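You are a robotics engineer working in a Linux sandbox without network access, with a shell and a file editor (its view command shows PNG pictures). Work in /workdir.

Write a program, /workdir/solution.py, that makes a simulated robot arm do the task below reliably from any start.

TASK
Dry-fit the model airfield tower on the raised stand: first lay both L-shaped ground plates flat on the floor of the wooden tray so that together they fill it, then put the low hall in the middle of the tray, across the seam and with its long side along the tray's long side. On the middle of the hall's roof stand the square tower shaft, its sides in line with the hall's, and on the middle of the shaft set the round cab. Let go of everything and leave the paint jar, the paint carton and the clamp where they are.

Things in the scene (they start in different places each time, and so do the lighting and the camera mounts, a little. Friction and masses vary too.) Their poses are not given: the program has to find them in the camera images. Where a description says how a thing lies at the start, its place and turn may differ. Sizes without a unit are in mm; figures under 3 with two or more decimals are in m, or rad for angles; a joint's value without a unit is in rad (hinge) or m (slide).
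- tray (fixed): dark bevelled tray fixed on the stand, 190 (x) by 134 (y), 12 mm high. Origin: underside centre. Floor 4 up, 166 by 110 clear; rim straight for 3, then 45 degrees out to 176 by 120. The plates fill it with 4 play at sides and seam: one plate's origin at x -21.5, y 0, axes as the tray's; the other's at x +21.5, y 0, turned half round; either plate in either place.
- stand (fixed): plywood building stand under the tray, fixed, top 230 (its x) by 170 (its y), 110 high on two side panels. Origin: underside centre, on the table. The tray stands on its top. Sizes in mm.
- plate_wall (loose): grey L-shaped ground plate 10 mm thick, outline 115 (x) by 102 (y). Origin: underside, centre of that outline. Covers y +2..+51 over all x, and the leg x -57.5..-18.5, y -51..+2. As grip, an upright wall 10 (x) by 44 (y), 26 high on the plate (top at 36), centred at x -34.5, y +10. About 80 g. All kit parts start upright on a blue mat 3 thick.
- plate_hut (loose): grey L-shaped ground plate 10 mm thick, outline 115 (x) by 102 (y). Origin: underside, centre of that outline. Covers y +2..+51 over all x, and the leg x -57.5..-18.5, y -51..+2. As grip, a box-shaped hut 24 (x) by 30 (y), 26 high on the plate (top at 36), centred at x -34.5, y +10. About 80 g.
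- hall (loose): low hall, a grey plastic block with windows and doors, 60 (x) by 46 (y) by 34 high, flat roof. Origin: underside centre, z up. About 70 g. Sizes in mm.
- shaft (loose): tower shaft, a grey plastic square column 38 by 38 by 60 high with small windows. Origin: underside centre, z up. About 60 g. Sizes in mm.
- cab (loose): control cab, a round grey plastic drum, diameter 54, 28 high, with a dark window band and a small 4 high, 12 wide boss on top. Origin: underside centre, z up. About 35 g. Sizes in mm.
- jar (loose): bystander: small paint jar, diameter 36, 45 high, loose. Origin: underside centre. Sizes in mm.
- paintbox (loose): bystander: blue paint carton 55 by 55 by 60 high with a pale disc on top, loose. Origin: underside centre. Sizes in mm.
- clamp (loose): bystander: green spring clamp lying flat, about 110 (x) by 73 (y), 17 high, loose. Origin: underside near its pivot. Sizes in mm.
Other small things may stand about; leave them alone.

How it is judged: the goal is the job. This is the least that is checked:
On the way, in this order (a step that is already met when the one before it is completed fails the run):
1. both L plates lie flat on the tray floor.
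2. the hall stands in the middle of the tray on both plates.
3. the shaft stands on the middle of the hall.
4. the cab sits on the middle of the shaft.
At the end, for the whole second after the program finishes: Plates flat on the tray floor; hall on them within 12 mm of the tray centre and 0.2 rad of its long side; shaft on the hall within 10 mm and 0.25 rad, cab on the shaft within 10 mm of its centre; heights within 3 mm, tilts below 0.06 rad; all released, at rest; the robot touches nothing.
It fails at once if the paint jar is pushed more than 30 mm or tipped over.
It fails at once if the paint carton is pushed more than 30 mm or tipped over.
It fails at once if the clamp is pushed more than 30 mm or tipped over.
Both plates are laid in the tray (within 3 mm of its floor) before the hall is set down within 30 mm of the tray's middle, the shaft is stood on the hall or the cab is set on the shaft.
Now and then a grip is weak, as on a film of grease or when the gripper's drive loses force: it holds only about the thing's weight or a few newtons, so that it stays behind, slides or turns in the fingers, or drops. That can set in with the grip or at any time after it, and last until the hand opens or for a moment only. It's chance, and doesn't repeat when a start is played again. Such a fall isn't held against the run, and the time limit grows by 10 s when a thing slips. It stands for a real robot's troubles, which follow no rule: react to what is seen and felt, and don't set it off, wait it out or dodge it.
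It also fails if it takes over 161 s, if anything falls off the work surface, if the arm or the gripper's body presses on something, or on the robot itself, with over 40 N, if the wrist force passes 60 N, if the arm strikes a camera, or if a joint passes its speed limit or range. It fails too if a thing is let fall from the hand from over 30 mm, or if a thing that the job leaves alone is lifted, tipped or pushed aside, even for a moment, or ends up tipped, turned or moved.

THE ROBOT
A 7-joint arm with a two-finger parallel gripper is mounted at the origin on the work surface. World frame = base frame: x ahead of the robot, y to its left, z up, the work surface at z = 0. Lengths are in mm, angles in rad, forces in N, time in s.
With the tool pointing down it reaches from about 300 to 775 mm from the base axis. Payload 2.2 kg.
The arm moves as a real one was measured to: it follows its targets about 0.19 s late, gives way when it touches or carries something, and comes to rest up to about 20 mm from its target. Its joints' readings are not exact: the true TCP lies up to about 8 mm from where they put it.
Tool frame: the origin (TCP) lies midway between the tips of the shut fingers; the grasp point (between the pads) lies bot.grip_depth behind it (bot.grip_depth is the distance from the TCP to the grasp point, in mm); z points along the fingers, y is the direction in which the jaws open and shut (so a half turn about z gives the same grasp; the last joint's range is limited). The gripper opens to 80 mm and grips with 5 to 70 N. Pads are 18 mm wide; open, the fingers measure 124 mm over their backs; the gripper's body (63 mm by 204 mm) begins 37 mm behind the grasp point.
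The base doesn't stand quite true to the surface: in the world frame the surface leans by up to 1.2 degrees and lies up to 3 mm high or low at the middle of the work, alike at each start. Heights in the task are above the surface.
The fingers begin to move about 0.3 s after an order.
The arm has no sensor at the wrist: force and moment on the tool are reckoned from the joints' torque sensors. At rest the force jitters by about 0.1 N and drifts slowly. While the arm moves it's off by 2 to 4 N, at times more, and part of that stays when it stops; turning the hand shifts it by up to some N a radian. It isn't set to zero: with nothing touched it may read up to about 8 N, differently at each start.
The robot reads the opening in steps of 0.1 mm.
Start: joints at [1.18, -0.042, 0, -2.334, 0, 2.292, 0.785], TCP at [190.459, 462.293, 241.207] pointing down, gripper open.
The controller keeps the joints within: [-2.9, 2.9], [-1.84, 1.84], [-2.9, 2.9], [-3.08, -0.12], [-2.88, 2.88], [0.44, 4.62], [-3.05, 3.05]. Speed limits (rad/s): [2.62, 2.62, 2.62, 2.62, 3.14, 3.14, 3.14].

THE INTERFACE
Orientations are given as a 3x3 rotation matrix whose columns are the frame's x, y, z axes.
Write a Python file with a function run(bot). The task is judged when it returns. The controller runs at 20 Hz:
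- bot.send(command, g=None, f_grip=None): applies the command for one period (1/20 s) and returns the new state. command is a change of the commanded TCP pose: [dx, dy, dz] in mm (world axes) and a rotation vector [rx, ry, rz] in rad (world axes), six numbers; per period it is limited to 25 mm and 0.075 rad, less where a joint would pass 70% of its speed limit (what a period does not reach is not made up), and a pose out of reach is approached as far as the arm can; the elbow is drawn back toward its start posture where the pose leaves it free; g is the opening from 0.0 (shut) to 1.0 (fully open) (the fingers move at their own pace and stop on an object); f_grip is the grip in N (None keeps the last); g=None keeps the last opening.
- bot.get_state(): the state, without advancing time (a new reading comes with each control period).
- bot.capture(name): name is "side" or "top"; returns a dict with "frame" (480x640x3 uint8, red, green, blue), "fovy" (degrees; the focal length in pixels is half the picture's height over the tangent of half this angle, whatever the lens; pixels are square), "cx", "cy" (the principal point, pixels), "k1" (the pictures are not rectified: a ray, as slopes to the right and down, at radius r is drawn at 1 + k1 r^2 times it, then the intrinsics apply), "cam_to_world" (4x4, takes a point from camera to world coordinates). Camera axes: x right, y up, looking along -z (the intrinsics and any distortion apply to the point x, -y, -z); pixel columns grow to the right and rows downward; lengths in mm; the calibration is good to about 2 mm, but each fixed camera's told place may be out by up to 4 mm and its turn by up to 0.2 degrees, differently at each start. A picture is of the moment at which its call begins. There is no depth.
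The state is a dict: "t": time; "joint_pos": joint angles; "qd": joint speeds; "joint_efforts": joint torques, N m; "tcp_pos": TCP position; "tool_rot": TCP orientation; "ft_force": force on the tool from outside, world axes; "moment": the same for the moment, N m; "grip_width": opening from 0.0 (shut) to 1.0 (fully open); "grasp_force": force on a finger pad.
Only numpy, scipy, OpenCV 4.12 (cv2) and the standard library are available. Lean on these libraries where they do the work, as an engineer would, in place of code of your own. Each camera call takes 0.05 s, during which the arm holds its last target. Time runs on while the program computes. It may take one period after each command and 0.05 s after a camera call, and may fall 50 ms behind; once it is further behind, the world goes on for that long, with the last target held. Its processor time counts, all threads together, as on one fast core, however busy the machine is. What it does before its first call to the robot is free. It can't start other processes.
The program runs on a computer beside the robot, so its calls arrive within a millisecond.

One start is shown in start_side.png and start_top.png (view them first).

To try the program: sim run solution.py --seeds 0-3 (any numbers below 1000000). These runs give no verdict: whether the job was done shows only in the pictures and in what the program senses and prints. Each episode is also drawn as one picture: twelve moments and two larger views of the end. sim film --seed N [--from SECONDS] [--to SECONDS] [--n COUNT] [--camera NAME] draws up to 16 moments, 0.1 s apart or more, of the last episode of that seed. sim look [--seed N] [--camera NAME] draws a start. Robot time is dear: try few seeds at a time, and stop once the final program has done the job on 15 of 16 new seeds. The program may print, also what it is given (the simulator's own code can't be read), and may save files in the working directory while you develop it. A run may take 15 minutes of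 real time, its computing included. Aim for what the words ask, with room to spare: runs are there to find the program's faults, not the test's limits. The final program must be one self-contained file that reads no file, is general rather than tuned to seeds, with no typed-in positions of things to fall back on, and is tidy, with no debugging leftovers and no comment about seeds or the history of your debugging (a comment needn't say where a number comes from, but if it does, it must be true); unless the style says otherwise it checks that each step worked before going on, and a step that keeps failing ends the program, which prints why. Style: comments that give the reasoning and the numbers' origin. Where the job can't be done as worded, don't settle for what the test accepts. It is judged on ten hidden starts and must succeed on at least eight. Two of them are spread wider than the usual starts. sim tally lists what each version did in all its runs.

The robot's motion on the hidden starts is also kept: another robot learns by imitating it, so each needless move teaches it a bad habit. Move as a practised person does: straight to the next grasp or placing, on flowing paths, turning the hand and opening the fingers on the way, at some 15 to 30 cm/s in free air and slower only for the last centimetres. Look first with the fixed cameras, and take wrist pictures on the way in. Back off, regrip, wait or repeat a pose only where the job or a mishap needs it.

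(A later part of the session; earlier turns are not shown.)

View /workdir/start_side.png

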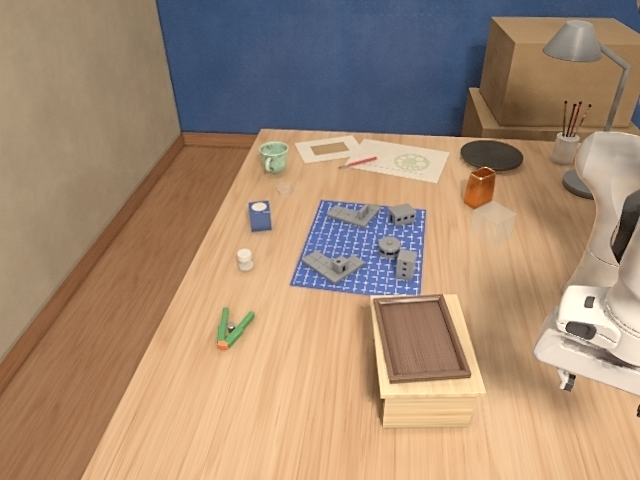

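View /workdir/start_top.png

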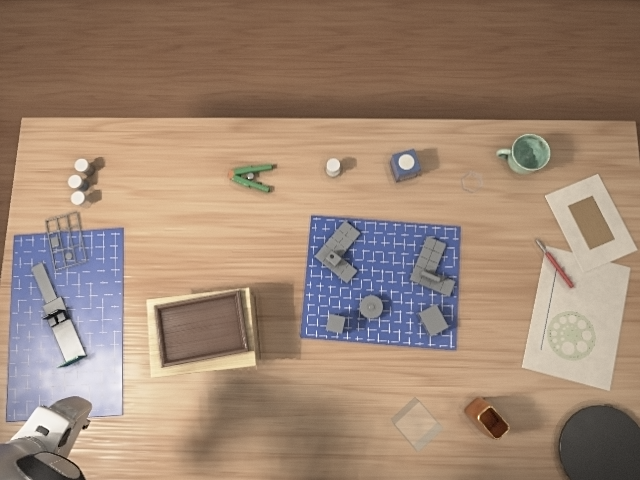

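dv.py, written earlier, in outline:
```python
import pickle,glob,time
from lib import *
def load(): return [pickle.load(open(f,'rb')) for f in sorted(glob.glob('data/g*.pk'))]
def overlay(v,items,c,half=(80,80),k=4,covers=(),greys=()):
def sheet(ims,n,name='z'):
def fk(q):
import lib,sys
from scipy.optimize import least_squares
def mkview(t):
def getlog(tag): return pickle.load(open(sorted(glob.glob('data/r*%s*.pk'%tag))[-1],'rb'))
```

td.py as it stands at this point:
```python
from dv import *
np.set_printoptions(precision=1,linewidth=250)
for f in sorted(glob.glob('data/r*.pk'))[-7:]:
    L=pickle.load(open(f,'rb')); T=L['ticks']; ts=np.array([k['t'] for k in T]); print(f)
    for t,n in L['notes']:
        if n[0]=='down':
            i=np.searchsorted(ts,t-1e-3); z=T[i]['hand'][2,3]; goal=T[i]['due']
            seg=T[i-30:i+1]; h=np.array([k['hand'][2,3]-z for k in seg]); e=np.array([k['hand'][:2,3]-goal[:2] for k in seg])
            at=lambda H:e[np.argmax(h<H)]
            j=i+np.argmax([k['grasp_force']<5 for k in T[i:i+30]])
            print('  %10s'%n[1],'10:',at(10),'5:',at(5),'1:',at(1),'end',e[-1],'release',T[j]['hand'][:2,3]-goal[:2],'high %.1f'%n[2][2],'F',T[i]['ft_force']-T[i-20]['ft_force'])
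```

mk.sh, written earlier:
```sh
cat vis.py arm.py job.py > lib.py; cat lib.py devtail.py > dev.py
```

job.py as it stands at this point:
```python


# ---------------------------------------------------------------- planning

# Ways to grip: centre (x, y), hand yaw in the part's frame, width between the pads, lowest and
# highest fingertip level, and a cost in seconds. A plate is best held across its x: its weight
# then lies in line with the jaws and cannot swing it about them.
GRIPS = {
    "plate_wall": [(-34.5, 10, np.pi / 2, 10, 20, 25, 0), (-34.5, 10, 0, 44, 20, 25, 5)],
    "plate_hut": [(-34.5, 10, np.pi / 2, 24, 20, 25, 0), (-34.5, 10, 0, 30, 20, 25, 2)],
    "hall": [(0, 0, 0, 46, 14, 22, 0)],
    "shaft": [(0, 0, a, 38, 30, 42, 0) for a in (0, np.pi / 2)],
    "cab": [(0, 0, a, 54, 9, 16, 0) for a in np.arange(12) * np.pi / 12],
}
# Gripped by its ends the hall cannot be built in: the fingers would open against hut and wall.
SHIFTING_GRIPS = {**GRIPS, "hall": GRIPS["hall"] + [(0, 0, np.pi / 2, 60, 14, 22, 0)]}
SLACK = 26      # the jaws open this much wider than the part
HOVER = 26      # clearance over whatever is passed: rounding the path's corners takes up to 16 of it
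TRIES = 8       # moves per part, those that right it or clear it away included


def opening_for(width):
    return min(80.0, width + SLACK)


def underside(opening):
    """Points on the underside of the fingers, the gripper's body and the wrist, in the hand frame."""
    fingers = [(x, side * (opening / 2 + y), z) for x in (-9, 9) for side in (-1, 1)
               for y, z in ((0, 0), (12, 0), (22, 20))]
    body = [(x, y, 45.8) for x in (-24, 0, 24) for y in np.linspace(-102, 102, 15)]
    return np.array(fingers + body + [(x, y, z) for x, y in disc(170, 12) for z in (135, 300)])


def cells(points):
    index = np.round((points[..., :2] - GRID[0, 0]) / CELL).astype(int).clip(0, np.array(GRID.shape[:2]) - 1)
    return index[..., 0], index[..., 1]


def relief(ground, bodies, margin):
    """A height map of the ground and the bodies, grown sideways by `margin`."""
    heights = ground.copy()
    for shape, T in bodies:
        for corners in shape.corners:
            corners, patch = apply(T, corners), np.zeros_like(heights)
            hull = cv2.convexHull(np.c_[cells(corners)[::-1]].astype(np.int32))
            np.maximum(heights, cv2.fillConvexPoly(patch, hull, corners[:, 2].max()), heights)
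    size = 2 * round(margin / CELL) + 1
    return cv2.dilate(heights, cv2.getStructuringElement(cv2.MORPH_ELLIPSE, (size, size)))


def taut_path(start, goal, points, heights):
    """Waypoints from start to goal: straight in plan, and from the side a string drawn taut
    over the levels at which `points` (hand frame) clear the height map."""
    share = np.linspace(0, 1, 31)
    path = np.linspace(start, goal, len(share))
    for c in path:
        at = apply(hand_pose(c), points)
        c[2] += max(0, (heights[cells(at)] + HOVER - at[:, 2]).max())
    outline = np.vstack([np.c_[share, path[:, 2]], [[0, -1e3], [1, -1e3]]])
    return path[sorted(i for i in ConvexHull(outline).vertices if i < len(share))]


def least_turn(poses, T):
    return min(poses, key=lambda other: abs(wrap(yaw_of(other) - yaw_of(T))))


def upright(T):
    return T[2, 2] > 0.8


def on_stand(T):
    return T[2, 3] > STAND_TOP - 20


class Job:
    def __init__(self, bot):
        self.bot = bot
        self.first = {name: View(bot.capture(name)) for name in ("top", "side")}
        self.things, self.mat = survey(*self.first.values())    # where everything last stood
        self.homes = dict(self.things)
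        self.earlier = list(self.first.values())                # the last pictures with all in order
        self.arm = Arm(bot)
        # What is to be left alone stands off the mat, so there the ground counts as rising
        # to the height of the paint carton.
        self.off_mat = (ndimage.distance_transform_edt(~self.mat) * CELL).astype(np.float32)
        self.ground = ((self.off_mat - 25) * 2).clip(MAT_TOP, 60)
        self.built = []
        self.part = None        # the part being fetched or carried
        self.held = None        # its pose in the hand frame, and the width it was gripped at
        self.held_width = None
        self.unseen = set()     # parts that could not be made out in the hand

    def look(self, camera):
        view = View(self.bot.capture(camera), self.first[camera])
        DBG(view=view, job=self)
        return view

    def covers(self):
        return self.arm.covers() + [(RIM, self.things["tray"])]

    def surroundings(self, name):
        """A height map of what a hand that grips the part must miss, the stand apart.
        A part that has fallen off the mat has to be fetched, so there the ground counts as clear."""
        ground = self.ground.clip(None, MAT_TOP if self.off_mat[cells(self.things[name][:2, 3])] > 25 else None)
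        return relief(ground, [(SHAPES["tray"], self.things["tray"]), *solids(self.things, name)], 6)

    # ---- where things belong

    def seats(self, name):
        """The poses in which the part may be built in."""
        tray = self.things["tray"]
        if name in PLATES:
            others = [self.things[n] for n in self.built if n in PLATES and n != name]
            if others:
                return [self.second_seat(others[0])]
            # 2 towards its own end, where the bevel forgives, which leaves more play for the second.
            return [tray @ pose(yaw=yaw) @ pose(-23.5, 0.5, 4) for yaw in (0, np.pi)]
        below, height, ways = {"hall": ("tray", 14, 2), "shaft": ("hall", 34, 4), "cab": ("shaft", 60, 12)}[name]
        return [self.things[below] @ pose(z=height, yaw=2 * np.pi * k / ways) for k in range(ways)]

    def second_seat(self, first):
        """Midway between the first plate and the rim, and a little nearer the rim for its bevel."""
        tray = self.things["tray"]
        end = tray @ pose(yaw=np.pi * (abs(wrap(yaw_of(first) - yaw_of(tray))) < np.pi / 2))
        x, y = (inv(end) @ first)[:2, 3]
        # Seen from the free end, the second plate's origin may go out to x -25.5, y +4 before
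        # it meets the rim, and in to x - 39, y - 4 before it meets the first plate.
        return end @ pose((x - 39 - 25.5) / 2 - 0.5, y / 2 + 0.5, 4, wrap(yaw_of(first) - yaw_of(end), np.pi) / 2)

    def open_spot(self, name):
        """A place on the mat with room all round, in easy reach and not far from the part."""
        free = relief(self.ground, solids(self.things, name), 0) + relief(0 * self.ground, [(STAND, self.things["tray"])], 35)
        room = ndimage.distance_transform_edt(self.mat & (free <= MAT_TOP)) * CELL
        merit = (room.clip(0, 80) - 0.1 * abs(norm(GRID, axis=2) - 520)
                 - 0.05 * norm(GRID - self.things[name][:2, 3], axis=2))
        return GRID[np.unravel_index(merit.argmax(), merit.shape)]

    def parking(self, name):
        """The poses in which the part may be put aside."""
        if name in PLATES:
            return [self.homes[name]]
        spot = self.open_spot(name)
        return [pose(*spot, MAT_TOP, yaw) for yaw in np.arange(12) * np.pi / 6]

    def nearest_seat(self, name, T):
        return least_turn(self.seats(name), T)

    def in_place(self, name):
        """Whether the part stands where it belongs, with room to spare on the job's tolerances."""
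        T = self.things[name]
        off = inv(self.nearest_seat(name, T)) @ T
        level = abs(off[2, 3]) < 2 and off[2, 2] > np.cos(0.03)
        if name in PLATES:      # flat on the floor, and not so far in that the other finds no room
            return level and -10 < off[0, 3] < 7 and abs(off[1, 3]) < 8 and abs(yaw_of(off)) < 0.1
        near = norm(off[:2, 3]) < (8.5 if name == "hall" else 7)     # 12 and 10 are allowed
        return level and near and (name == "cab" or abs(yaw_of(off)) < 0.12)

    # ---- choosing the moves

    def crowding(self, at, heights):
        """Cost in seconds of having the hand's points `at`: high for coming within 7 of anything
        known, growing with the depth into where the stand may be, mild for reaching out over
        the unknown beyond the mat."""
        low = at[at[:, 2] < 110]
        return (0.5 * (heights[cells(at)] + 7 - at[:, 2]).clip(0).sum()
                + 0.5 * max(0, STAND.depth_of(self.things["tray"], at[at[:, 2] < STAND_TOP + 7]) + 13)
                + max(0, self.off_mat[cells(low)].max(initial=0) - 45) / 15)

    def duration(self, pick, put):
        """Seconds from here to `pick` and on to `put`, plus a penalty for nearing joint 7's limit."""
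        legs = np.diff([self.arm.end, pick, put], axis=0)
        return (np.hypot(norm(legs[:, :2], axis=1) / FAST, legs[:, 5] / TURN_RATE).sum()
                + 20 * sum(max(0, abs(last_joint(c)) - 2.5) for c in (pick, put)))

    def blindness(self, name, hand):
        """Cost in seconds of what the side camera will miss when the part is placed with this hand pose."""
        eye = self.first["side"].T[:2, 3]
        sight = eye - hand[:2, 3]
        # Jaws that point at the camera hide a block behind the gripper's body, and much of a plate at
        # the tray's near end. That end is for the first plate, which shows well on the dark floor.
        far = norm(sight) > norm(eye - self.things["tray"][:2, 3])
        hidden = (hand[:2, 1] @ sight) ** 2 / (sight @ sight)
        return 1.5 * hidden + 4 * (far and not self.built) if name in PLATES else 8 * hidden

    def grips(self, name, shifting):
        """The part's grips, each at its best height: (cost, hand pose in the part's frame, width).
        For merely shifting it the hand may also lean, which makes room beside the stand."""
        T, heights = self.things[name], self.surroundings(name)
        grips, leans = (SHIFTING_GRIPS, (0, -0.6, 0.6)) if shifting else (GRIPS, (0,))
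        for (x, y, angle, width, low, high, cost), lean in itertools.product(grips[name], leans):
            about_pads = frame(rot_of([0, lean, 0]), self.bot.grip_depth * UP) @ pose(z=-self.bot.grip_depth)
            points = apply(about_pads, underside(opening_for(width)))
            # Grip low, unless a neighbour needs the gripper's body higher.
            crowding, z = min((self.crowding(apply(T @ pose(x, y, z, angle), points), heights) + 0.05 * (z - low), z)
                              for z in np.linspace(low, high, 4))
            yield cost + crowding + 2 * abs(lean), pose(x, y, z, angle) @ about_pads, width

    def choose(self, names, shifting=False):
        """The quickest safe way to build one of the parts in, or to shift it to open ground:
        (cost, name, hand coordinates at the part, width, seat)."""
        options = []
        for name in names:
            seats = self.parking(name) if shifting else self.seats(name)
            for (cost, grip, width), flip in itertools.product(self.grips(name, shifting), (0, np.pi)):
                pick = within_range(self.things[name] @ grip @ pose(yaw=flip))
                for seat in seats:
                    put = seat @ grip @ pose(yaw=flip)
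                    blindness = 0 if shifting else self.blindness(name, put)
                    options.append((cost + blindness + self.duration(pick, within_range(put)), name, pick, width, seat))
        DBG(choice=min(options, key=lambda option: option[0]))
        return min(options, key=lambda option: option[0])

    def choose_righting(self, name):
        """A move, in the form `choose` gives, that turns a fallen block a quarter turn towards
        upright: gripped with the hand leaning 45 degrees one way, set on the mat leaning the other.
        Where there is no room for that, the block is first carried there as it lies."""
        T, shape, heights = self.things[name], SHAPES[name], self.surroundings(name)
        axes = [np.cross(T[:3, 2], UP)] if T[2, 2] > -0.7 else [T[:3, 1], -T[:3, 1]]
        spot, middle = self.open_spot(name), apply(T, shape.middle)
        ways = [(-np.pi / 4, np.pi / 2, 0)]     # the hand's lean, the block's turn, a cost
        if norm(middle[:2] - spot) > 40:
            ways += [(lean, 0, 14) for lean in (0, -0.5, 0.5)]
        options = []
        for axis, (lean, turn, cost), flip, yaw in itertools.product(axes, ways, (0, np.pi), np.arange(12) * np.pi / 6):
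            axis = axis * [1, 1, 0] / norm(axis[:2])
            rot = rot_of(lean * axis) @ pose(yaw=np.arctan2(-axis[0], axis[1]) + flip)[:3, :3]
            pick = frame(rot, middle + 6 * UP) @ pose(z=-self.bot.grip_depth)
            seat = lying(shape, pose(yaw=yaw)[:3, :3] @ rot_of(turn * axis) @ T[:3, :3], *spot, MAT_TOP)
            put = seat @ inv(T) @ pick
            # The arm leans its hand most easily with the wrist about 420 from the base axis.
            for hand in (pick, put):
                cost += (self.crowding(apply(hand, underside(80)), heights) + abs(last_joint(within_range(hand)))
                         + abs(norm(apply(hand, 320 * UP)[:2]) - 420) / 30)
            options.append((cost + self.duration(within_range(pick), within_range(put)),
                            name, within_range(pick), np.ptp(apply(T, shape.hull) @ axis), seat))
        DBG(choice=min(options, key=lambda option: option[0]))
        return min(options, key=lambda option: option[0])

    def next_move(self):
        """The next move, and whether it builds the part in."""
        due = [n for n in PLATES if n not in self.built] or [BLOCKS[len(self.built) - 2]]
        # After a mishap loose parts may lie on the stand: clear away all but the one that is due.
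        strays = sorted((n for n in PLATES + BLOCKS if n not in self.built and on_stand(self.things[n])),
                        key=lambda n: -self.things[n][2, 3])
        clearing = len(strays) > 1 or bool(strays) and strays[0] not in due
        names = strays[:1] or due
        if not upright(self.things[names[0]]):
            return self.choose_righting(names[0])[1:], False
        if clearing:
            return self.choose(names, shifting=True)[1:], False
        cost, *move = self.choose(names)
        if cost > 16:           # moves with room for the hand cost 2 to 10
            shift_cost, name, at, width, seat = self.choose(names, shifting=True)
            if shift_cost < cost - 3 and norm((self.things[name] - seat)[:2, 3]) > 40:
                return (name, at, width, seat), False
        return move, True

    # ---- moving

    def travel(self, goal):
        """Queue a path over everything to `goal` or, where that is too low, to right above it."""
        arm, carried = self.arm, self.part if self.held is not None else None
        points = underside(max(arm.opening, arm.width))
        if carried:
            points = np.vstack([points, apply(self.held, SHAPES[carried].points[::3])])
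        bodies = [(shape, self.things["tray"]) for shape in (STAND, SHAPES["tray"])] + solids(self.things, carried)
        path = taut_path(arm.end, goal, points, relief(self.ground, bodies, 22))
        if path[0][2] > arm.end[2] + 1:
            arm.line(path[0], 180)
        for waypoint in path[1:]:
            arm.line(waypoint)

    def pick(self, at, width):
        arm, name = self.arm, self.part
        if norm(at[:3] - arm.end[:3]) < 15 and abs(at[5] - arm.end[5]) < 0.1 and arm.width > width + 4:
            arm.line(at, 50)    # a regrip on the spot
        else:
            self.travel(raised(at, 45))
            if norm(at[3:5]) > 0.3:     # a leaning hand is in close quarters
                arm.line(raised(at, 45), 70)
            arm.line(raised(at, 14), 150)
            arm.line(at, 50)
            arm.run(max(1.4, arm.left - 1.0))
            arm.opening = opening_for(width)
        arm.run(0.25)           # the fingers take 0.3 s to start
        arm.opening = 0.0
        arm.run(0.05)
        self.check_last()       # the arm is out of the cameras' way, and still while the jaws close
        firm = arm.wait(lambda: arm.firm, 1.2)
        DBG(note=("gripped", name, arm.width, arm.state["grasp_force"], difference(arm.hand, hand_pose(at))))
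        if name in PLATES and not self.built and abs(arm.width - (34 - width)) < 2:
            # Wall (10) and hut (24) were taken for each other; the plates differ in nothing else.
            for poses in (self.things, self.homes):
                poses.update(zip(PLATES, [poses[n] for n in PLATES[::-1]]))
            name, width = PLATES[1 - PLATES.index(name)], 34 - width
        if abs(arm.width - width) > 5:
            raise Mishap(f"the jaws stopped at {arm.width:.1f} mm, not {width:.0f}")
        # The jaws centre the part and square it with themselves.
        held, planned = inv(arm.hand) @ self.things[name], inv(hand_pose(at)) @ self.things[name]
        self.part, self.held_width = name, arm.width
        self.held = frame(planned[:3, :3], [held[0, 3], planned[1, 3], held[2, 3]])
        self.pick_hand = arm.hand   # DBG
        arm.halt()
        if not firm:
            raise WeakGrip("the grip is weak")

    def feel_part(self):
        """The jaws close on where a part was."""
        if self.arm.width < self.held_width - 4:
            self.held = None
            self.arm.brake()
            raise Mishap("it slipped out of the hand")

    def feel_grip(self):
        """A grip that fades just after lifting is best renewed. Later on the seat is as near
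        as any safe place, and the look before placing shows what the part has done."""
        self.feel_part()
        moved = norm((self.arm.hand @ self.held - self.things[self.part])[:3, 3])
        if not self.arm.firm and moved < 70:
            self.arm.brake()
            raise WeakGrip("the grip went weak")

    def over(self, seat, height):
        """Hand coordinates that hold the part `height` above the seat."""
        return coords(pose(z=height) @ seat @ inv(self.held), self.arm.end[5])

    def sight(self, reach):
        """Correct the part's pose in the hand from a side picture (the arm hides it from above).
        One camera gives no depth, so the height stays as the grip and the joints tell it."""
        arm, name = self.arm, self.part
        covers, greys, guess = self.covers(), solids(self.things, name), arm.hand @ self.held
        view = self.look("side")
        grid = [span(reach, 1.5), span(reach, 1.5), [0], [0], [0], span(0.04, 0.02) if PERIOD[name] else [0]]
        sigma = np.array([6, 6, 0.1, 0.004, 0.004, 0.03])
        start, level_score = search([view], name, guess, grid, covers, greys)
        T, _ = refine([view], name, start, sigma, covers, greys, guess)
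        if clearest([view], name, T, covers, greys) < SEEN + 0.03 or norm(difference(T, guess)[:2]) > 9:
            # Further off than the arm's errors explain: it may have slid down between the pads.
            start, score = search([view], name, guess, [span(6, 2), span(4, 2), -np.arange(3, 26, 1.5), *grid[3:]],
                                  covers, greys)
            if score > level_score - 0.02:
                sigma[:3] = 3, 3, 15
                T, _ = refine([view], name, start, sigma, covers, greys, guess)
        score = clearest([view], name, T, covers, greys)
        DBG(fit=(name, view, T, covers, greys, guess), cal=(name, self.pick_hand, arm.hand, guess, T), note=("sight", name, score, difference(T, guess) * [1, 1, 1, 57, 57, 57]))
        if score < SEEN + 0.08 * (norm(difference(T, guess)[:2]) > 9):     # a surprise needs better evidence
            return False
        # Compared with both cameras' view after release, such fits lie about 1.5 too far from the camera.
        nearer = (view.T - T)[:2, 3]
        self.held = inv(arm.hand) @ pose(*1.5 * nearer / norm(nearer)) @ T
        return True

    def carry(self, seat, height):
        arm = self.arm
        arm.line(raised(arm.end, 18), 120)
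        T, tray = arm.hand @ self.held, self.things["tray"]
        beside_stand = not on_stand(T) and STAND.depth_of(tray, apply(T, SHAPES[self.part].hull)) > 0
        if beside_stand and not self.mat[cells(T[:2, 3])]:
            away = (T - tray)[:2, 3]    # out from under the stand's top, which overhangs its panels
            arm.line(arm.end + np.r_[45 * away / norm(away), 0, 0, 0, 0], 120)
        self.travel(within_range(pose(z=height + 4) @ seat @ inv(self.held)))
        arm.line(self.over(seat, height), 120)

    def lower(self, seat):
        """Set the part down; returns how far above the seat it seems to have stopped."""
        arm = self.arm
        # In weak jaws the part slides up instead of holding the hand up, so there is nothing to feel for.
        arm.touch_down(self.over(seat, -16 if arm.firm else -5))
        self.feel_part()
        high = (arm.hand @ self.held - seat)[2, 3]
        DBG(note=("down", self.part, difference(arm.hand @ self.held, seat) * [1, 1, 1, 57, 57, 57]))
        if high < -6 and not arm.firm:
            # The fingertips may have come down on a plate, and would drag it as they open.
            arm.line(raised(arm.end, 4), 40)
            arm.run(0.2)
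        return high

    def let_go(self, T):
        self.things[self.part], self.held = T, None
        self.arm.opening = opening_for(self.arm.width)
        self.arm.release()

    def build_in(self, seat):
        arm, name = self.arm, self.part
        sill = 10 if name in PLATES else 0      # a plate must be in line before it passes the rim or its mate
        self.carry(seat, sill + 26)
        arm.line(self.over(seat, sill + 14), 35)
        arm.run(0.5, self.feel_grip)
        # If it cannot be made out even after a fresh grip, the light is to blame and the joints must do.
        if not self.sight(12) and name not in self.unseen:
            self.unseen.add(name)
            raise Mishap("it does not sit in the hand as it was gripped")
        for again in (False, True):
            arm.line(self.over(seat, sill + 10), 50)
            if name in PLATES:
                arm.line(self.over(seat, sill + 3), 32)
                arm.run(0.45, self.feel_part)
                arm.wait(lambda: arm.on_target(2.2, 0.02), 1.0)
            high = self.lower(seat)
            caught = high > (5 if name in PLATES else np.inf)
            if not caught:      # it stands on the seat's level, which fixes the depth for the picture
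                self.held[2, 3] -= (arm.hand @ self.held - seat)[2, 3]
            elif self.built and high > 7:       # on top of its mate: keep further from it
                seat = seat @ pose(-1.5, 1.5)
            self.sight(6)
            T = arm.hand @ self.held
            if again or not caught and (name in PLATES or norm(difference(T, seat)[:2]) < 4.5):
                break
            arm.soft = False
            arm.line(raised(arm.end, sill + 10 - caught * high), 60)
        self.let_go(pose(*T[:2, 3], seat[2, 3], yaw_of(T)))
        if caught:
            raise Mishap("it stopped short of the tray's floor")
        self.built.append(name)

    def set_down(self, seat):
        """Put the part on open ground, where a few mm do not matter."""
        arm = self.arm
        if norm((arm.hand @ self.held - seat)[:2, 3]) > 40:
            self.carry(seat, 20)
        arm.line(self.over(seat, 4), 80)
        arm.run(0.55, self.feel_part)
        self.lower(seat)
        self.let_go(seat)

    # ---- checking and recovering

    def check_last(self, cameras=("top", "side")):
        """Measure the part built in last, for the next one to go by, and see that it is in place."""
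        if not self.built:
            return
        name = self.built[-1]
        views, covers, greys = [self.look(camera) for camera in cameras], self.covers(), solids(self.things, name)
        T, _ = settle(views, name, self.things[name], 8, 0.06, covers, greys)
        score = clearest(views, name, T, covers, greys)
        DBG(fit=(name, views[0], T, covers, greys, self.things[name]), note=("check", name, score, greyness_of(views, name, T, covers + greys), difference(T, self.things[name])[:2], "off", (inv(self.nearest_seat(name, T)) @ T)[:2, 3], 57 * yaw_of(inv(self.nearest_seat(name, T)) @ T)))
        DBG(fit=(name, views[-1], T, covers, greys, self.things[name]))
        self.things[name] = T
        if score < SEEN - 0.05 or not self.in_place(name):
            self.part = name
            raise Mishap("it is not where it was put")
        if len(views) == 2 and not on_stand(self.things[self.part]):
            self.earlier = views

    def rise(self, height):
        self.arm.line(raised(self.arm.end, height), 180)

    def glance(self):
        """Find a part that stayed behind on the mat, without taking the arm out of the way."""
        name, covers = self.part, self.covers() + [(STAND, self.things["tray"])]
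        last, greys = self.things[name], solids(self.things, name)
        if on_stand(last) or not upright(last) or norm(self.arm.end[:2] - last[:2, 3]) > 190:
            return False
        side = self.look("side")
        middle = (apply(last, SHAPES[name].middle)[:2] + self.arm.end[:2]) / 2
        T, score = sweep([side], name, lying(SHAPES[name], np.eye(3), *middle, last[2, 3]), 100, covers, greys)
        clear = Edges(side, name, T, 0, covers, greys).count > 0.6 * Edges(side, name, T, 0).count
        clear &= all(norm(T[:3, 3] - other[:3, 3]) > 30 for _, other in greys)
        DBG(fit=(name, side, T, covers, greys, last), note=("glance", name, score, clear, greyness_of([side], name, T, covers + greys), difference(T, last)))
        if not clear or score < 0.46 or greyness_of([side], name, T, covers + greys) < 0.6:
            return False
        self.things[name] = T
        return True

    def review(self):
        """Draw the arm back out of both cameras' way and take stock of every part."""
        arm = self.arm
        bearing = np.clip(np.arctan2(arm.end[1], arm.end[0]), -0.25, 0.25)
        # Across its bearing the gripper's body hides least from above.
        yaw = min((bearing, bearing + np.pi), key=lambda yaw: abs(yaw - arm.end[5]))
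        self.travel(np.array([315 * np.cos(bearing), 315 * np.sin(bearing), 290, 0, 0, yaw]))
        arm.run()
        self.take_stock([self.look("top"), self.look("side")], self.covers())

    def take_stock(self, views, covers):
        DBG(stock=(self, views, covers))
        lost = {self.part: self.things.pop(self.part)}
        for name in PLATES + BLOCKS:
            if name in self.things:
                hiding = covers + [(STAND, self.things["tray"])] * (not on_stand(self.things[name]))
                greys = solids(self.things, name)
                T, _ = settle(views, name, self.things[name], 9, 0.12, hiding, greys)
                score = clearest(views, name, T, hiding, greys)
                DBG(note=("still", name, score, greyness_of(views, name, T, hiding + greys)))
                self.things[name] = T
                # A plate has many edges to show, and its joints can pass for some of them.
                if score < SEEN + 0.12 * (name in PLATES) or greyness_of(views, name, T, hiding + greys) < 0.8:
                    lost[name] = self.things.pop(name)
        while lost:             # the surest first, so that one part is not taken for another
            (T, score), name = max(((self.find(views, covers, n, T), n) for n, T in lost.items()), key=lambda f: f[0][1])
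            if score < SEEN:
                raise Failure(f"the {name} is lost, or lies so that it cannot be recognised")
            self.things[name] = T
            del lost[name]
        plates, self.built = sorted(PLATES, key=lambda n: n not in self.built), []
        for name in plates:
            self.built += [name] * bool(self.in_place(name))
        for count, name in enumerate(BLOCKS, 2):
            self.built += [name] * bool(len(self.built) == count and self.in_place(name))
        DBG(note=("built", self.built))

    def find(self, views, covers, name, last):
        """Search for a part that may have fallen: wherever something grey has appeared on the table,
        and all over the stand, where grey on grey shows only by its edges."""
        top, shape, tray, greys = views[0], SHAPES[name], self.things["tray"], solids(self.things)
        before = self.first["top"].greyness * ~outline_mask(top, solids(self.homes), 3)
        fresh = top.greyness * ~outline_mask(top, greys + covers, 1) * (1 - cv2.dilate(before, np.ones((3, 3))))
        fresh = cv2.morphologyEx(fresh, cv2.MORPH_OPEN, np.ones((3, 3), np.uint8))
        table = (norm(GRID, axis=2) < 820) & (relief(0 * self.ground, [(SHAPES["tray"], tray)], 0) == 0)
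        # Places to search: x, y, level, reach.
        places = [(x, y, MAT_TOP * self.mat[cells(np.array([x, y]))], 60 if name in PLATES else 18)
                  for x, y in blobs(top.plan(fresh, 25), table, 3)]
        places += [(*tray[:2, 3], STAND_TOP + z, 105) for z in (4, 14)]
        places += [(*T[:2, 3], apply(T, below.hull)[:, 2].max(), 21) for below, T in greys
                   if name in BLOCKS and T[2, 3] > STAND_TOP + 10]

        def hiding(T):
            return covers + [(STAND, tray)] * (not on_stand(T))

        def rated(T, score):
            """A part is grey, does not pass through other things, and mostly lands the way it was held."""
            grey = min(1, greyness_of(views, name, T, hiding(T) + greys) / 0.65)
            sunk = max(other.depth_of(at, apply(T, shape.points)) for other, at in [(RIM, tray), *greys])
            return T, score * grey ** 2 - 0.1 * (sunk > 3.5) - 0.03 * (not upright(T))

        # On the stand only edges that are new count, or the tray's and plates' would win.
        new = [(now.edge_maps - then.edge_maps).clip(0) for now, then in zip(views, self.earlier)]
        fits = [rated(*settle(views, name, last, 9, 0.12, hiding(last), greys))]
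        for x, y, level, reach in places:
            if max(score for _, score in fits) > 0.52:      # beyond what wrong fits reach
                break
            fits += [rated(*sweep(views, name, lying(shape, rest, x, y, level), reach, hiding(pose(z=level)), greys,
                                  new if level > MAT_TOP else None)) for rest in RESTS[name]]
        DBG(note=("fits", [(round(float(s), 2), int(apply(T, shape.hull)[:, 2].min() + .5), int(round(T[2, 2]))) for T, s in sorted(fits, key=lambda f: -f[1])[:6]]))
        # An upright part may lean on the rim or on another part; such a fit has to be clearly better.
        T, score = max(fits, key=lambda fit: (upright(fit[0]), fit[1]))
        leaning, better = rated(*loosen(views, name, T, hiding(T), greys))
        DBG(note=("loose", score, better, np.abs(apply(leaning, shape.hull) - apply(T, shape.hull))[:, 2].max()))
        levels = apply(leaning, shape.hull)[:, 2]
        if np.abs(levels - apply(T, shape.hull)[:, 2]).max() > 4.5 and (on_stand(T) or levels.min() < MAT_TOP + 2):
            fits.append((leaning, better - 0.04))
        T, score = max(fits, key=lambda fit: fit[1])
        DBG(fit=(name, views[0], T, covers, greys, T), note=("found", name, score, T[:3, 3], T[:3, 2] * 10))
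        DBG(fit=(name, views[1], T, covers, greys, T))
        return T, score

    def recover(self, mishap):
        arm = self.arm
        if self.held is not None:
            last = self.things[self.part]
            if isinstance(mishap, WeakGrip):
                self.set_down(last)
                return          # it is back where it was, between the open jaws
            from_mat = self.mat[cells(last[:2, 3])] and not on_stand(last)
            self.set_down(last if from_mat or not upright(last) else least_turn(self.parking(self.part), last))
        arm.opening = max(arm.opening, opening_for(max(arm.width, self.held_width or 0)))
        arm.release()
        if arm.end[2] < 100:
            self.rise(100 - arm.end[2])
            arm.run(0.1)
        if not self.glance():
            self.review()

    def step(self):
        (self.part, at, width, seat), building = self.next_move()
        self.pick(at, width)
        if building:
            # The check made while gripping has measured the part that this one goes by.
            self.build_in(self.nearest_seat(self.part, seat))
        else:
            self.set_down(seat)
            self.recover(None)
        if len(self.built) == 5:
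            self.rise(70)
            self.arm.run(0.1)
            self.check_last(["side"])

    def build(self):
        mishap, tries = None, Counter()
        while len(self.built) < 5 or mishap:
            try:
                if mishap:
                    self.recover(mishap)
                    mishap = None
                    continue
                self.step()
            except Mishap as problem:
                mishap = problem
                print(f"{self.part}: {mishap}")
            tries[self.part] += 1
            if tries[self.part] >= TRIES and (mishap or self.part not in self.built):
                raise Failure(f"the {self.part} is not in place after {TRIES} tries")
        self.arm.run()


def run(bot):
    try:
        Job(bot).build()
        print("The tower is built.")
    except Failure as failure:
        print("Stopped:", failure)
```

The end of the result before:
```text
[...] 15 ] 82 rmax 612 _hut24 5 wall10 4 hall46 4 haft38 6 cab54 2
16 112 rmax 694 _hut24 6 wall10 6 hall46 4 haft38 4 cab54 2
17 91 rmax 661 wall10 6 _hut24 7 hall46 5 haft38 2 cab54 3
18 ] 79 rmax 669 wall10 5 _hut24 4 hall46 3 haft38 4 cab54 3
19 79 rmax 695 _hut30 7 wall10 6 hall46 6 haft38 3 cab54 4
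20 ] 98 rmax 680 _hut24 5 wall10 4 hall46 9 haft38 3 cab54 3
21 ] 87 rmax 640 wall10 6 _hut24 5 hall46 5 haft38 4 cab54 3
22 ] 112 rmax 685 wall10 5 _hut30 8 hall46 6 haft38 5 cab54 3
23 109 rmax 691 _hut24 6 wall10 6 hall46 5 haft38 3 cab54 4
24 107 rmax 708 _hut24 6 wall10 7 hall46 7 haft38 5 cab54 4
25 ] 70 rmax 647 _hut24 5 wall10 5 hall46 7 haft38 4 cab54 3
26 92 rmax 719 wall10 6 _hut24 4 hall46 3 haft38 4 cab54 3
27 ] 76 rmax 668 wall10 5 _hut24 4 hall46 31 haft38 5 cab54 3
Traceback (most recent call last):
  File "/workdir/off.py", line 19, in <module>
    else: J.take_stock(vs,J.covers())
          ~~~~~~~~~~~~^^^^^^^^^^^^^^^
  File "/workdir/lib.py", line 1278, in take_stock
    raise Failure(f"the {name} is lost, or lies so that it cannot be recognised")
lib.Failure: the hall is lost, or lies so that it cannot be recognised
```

```bash
cd /workdir && python3 - <<'E'
def sub(f,a,b):
    s=open(f).read(); assert s.count(a)==1,(f,a,s.count(a)); open(f,'w').write(s.replace(a,b))
sub('job.py','''                if score < SEEN + 0.12 * (name in PLATES) or greyness_of(views, name, T, hiding + greys) < 0.8:
''','''                least_score, least_grey = (0.42, 0.8) if name in PLATES else (SEEN, 0.55)
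                if score < least_score or greyness_of(views, name, T, hiding + greys) < least_grey:
''')
sub('job.py','arm.line(self.over(seat, 4), 80)','arm.line(self.over(seat, min(12, (arm.hand @ self.held - seat)[2, 3])), 80)')
E
sh mk.sh; cat > t6.py <<'E'
from dv import *
L=getlog('19497_113'); D=load()
for d in [D[8],D[27],dict(top=[L['shots'][0]],side=[L['shots'][1]],s=L['ticks'][0])]:
    class B:
        grip_depth=8.8
        def capture(s,n): return d[n][0]
        def get_state(s): return d['s']
    J=Job(B())
    for i in range(4):
        lib.DBG=lambda choice=None,**k: print('  %.1f'%choice[0],choice[1],choice[3],J.things[choice[1]][:2,3],choice[4][:2,3]) if choice and i>1 else None
        (n,at,w,seat),b=J.next_move()
        J.arm.recent.append(within_range(seat@inv(J.things[n])@hand_pose(at)));J.things[n]=seat;J.built+=[n]*b
    print()
E
python3 t6.py
```

```text
  16.9 hall 46 [489.93  53.36] [652.59 251.  ]
  1.9 hall 60 [489.93  53.36] [520.   12.5]
  4.7 hall 46 [520.   12.5] [652.59 251.  ]

  31.0 hall 46 [439.78 361.26] [ 613.21 -132.1 ]
  2.7 hall 60 [439.78 361.26] [472.5 365. ]
  5.3 shaft 38 [409.17 284.72] [ 613.21 -132.1 ]

  29.9 hall 46 [506.57 305.37] [ 590.14 -129.51]
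  2.8 hall 60 [506.57 305.37] [557.5 145. ]
  3.0 hall 46 [557.5 145. ] [ 590.14 -129.51]
```

```bash
cd /workdir && sed -i 's/if shift_cost < cost - 3 and norm((self.things\[name\] - seat)\[:2, 3\]) > 40:/if shift_cost < cost - 3 and norm((self.things[name] - seat)[:2, 3]) > 15:/' job.py && sh mk.sh && sim run dev.py --seeds 40,43,44,45 | grep -v " gripped "; python3 td.py | tail -24 | cut -c1-14,55-
```

```text
seed 40: ran (46.37 s, 1.07 s of it while the program computed)
  peaks (forces smoothed over 0.04 s; joint_speed as a share of its limit): {'wrist_N': 14.02, 'joint_speed': 0.35}
  printed:
    6.3 sight plate_hut 0.65 [ 0.9  0.4  0.  -0.   0.   0.7]
    7.7 down plate_hut [ 2.1  0.3 -0.2  0.1 -0.2  0.1]
    7.7 sight plate_hut 0.54 [-0.5 -2.4  0.  -0.   0.  -0.9]
    11.7 check plate_hut 0.63 0.98 [ 0.6 -1.2] off [1.6 2.2] -1.50
    15.3 sight plate_wall 0.54 [-4.8 -2.9  0.   0.1  0.   0.2]
    16.8 down plate_wall [ 1.6  0.1 -0.1  0.1 -0.6  0.1]
    16.8 sight plate_wall 0.52 [-0.6 -1.8  0.  -0.   0.  -0.2]
    20.4 check plate_wall 0.51 0.99 [1.4 2. ] off [ 2.1 -2. ] -0.88
    22.9 down hall [ 0.3  1.4 -0.4 -0.1 -0.1  0.1]
    24.3 glance hall 0.67 True 0.76 [-0.4  1.9 -0.  -0.  -0.  -0. ]
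    26.6 check plate_wall 0.50 0.99 [0.2 0.1] off [ 2.2 -2.2] -0.90
    29.3 sight hall 0.49 [-3.6 -2.2  0.  -0.   0.  -0.3]
    30.3 down hall [-1.   0.7  0.   0.4 -0.1 -0.2]
    30.3 sight hall 0.44 [ 0.7 -1.   0.  -0.  -0.   0.1]
    33.5 check hall 0.57 1.00 [ 0.1 -0.9] off [0.1 0.5] -0.57
    36.1 sight shaft 0.50 [-2.1  3.  -0.   0.  -0.   0.2]
    37.1 down shaft [-0.5  1.2  0.6 -0.   0.1 -0.1]
    37.1 sight shaft 0.46 [ 0.7 -2.5  0.   0.  -0.  -0. ]
    40.2 check shaft 0.47 0.94 [0.4 1.1] off [0.3 1.3] 0.70
    42.6 sight cab 0.56 [-2.9  0.2 -0.   0.   0.   0. ]
    43.6 down cab [-0.5  0.1  1.   0.   0.1  0.2]
    43.6 sight cab 0.55 [ 0.6 -3.4  0.   0.   0.  -0. ]
    44.9 check cab 0.59 0.92 [ 0.7 -1.4] off [ 3.2 -0.8] -1.25
    The tower is built.
    log 19939_113
seed 43: ran (46.58 s, 1.53 s of it while the program computed)
  peaks (forces smoothed over 0.04 s; joint_speed as a share of its limit): {'wrist_N': 11.69, 'joint_speed': 0.32}
  printed:
    8.8 sight plate_hut 0.51 [-2.1 -4.8  0.   0.   0.  -0.3]
    10.7 down plate_hut [ 0.9 -0.1 -1.8 -0.4  0.2 -0.1]
    10.7 sight plate_hut 0.61 [ 0.8 -0.2  0.  -0.  -0.  -0.4]
    14.9 check plate_hut 0.65 0.98 [0.3 5.2] off [-6.6  0.5] -0.51
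    18.2 sight plate_wall 0.49 [-1.  -4.3 -0.   0.  -0.  -0.5]
    19.7 down plate_wall [ 1.4  0.4 -0.7 -0.2 -0.1 -0.1]
    19.7 sight plate_wall 0.51 [ 0.2 -1.2  0.  -0.  -0.  -0.4]
    24.1 check plate_wall 0.57 1.00 [0.2 3.9] off [ 4.9 -0.7] -0.03
    27.2 sight hall 0.45 [-0.2 -0.9  0.  -0.  -0.   0.2]
    28.1 down hall [ 0.8  0.3  0.6 -0.1 -0.2 -0.2]
    28.1 sight hall 0.42 [ 0.2 -0.7  0.  -0.   0.   0.2]
    32.3 check hall 0.37 1.00 [ 0.  -1.6] off [-0.3 -0.9] -0.31
    35.8 sight shaft 0.52 [-2.1 -5.   0.  -0.   0.  -0.1]
    36.7 down shaft [ 0.2 -1.1  0.6 -0.1  0.   0.2]
    36.7 sight shaft 0.45 [ 0.3 -1.1  0.   0.   0.  -0.1]
    40.1 check shaft 0.48 0.92 [ 0.6 -0.3] off [-0.8 -1.3] -0.53
    42.8 sight cab 0.48 [-1.7 -4.3  0.  -0.  -0.  -0. ]
    43.8 down cab [ 1.2 -0.2  0.8  0.2 -0.   0.1]
    43.8 sight cab 0.50 [ 0.6 -1.8  0.   0.  -0.  -0. ]
    45.1 check cab 0.57 0.95 [ 0.1 -1.3] off [ 2.5 -0. ] 0.06
    The tower is built.
    log 19938_285
seed 44: ran (44.63 s, 1.23 s of it while the program computed)
  peaks (forces smoothed over 0.04 s; joint_speed as a share of its limit): {'wrist_N': 11.18, 'joint_speed': 0.48}
  printed:
    7.3 sight plate_wall 0.60 [ 4.3 -5.5  0.   0.   0.   0.5]
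    8.7 down plate_wall [ 1.6  0.8  0.9  0.1 -0.1  0.2]
    8.7 sight plate_wall 0.54 [ 1.4 -1.   0.  -0.  -0.  -0.1]
    12.4 check plate_wall 0.67 0.99 [0.1 0.2] off [-1.5  2.8] -1.00
    plate_hut: the grip went weak
    14.4 down plate_hut [-1.8  0.7  4.1 -0.1  0.   0. ]
    15.4 check plate_wall 0.67 0.99 [-0.  0.] off [-1.5  2.8] -1.03
    18.3 sight plate_hut 0.55 [-1.5 -5.2  0.  -0.  -0.  -0.3]
    20.2 down plate_hut [ 1.1 -0.3 -0.9 -0.2 -0.2 -0. ]
    20.2 sight plate_hut 0.58 [ 0.5  0.7 -0.   0.  -0.  -0.2]
    23.2 check plate_hut 0.61 0.99 [ 0.7 -2.2] off [-0.2 -2.1] -0.55
    26.2 sight hall 0.53 [ 1.  -7.6  0.   0.   0.   0.1]
    27.2 down hall [ 0.3 -0.7  1.7 -0.1 -0.2  0.5]
    27.2 sight hall 0.48 [ 0.4 -1.9  0.   0.   0.   0.3]
    30.5 check hall 0.40 1.00 [ 0.9 -0.1] off [1.2 1.5] -0.33
    33.1 sight shaft 0.57 [ 1.  -1.4  0.  -0.   0.  -0. ]
    34.1 down shaft [ 1.3 -0.2  0.8  0.3 -0.   0.1]
    34.1 sight shaft 0.41 [ 0.7 -1.7  0.   0.   0.   0.1]
    37.7 check shaft 0.41 0.98 [0.2 0.7] off [2.  0.3] 1.32
    40.8 sight cab 0.50 [ 0.4 -3.9  0.   0.   0.   0. ]
    41.8 down cab [ 1.6 -0.1  0.5 -0.2 -0.  -0.1]
    41.8 sight cab 0.41 [ 0.6 -1.1  0.   0.   0.  -0. ]
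    43.1 check cab 0.53 0.97 [ 0.5 -0.8] off [ 0.8 -2.3] -0.07
    The tower is built.
    log 19937_228
seed 45: ran (42.63 s, 1.23 s of it while the program computed)
  peaks (forces smoothed over 0.04 s; joint_speed as a share of its limit): {'wrist_N': 9.68, 'joint_speed': 0.42}
  printed:
    9.1 sight plate_wall 0.56 [ 2.6 -4.2  0.   0.   0.   0.4]
    10.5 down plate_wall [ 1.4  0.1  1.5 -0.2 -0.2  0.2]
    10.5 sight plate_wall 0.51 [ 0.3 -3.6  0.  -0.   0.  -0.1]
    13.8 check plate_wall 0.65 0.99 [1.  2.7] off [-0.3  2.4] -0.66
    16.4 sight plate_hut 0.60 [-0.7 -2.7  0.  -0.   0.   0.1]
    17.9 down plate_hut [ 1.3  0.2 -0.1  0.  -0.2  0.2]
    17.9 sight plate_hut 0.62 [ 0.6 -2.   0.  -0.1 -0.  -0.1]
    21.0 check plate_hut 0.61 0.98 [ 0.7 -1.4] off [-2.  -2.2] 0.06
    24.1 sight hall 0.53 [ 0.2 -2.9  0.   0.   0.   0.1]
    25.1 down hall [ 1.   0.1  0.9 -0.2 -0.1 -0.1]
    25.1 sight hall 0.42 [ 0.4 -0.9  0.   0.  -0.   0.3]
    28.1 check hall 0.39 1.00 [ 0.7 -1.4] off [-0.9 -1.7] -0.16
    30.7 sight shaft 0.43 [ 0.2  0.9  0.  -0.   0.   0. ]
    31.6 down shaft [ 0.3 -0.6  1.1  0.3  0.   0.1]
    31.6 sight shaft 0.42 [ 1.3 -3.1  0.  -0.   0.  -0.1]
    35.5 check shaft 0.47 0.97 [ 0.4 -0.4] off [ 1.4 -2.8] 0.79
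    38.9 sight cab 0.55 [ 1.5 -2.6  0.  -0.   0.  -0. ]
    39.8 down cab [ 2.2 -0.6  1.1 -0.1 -0.   0. ]
    39.8 sight cab 0.47 [ 0.3 -3.   0.  -0.   0.  -0. ]
    41.1 check cab 0.58 0.93 [-0.3  0. ] off [2.3 1.7] 0.52
    The tower is built.
    log 19916_34
seed 40 drawn, picture: /workdir/pics/film_69_40.png
seed 43 drawn, picture: /workdir/pics/film_69_43.png
seed 44 drawn, picture: /workdir/pics/film_69_44.png
seed 45 drawn, picture: /workdir/pics/film_69_45.png
4 run
   plate_hut 12] end [3.1 0.3] release [3.5 0.1] high -0.1 F [-2.   1.2  8.3]
        hall 1 end [2.4 0.5] release [3.1 0.4] high 0.9 F [-2.6 -0.4  7.6]
       shaft 1.4 -0.1] end [ 1.7 -0.5] release [ 2.3 -0.1] high 1.1 F [-0.4  0.1  7.7]
         cab 1 [ -51.  -118.6] end [ 3.7 -0.3] release [4.6 0.3] high 1.1 F [ 0.  -0.1  6.2]
data/r19937_22
  plate_wall 1nd [2.9 1.5] release [3.4 1.7] high 0.9 F [-1.9  0.9  6.8]
   plate_hut 1nd [-0.7  0.4] release [-0.4  0.2] high 4.1 F [-2.2  1.5  8.1]
   plate_hut 10.1] end [2.7 0.3] release [3.2 0.8] high -0.9 F [-1.3 -2.7 10.3]
        hall 10.2] end [ 1.6 -0.1] release [2.6 0.2] high 1.7 F [-1.  -0.4  6.6]
       shaft 1nd [2.7 0.1] release [3.  0.9] high 0.8 F [-5.   0.8  9.3]
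         cab 1 [ -18.3 -117.5] end [3.1 0.6] release [3.4 0.8] high 0.5 F [-1.6 -1.   9.5]
data/r19938_28
   plate_hut 1nd [3.2 1.1] release [3.2 1.1] high -1.8 F [ 0.8 -1.   2.2]
  plate_wall 1 end [3. 1.] release [3.5 1. ] high -0.7 F [-2.8  0.4  7.8]
        hall 1nd [2.1 0.9] release [2.8 0.6] high 0.6 F [-1.7 -1.8  6.1]
       shaft 1.2 -0.3] end [ 1.6 -0.5] release [ 2.1 -0.1] high 0.6 F [-1.6  0.8  7.7]
         cab 1 [ -21.  -124.6] end [2.5 0.4] release [2.7 0.8] high 0.8 F [-0.3 -1.   6.5]
data/r19939_11
   plate_hut 1nd [3.7 0. ] release [3.8 0.1] high -0.2 F [-3.5  1.9 11.2]
  plate_wall 15] end [ 3.1 -0.5] release [ 4.  -0.6] high -0.1 F [0.6 2.8 6.4]
        hall 1 end [1.3 1.7] release [1.5 1.7] high -0.4 F [-0.7 -1.7  8.2]
        hall 13] end [0.5 0.2] release [0.8 0.2] high 0.0 F [-3.5  0.8  7.4]
       shaft 16] end [1.  0.9] release [1.6 0.2] high 0.6 F [-0.9 -0.9  6.1]
         cab 13.4 106.4] end [ 1.  -0.3] release [ 1.5 -0.5] high 1.0 F [-2.  -1.3  6.5]
```

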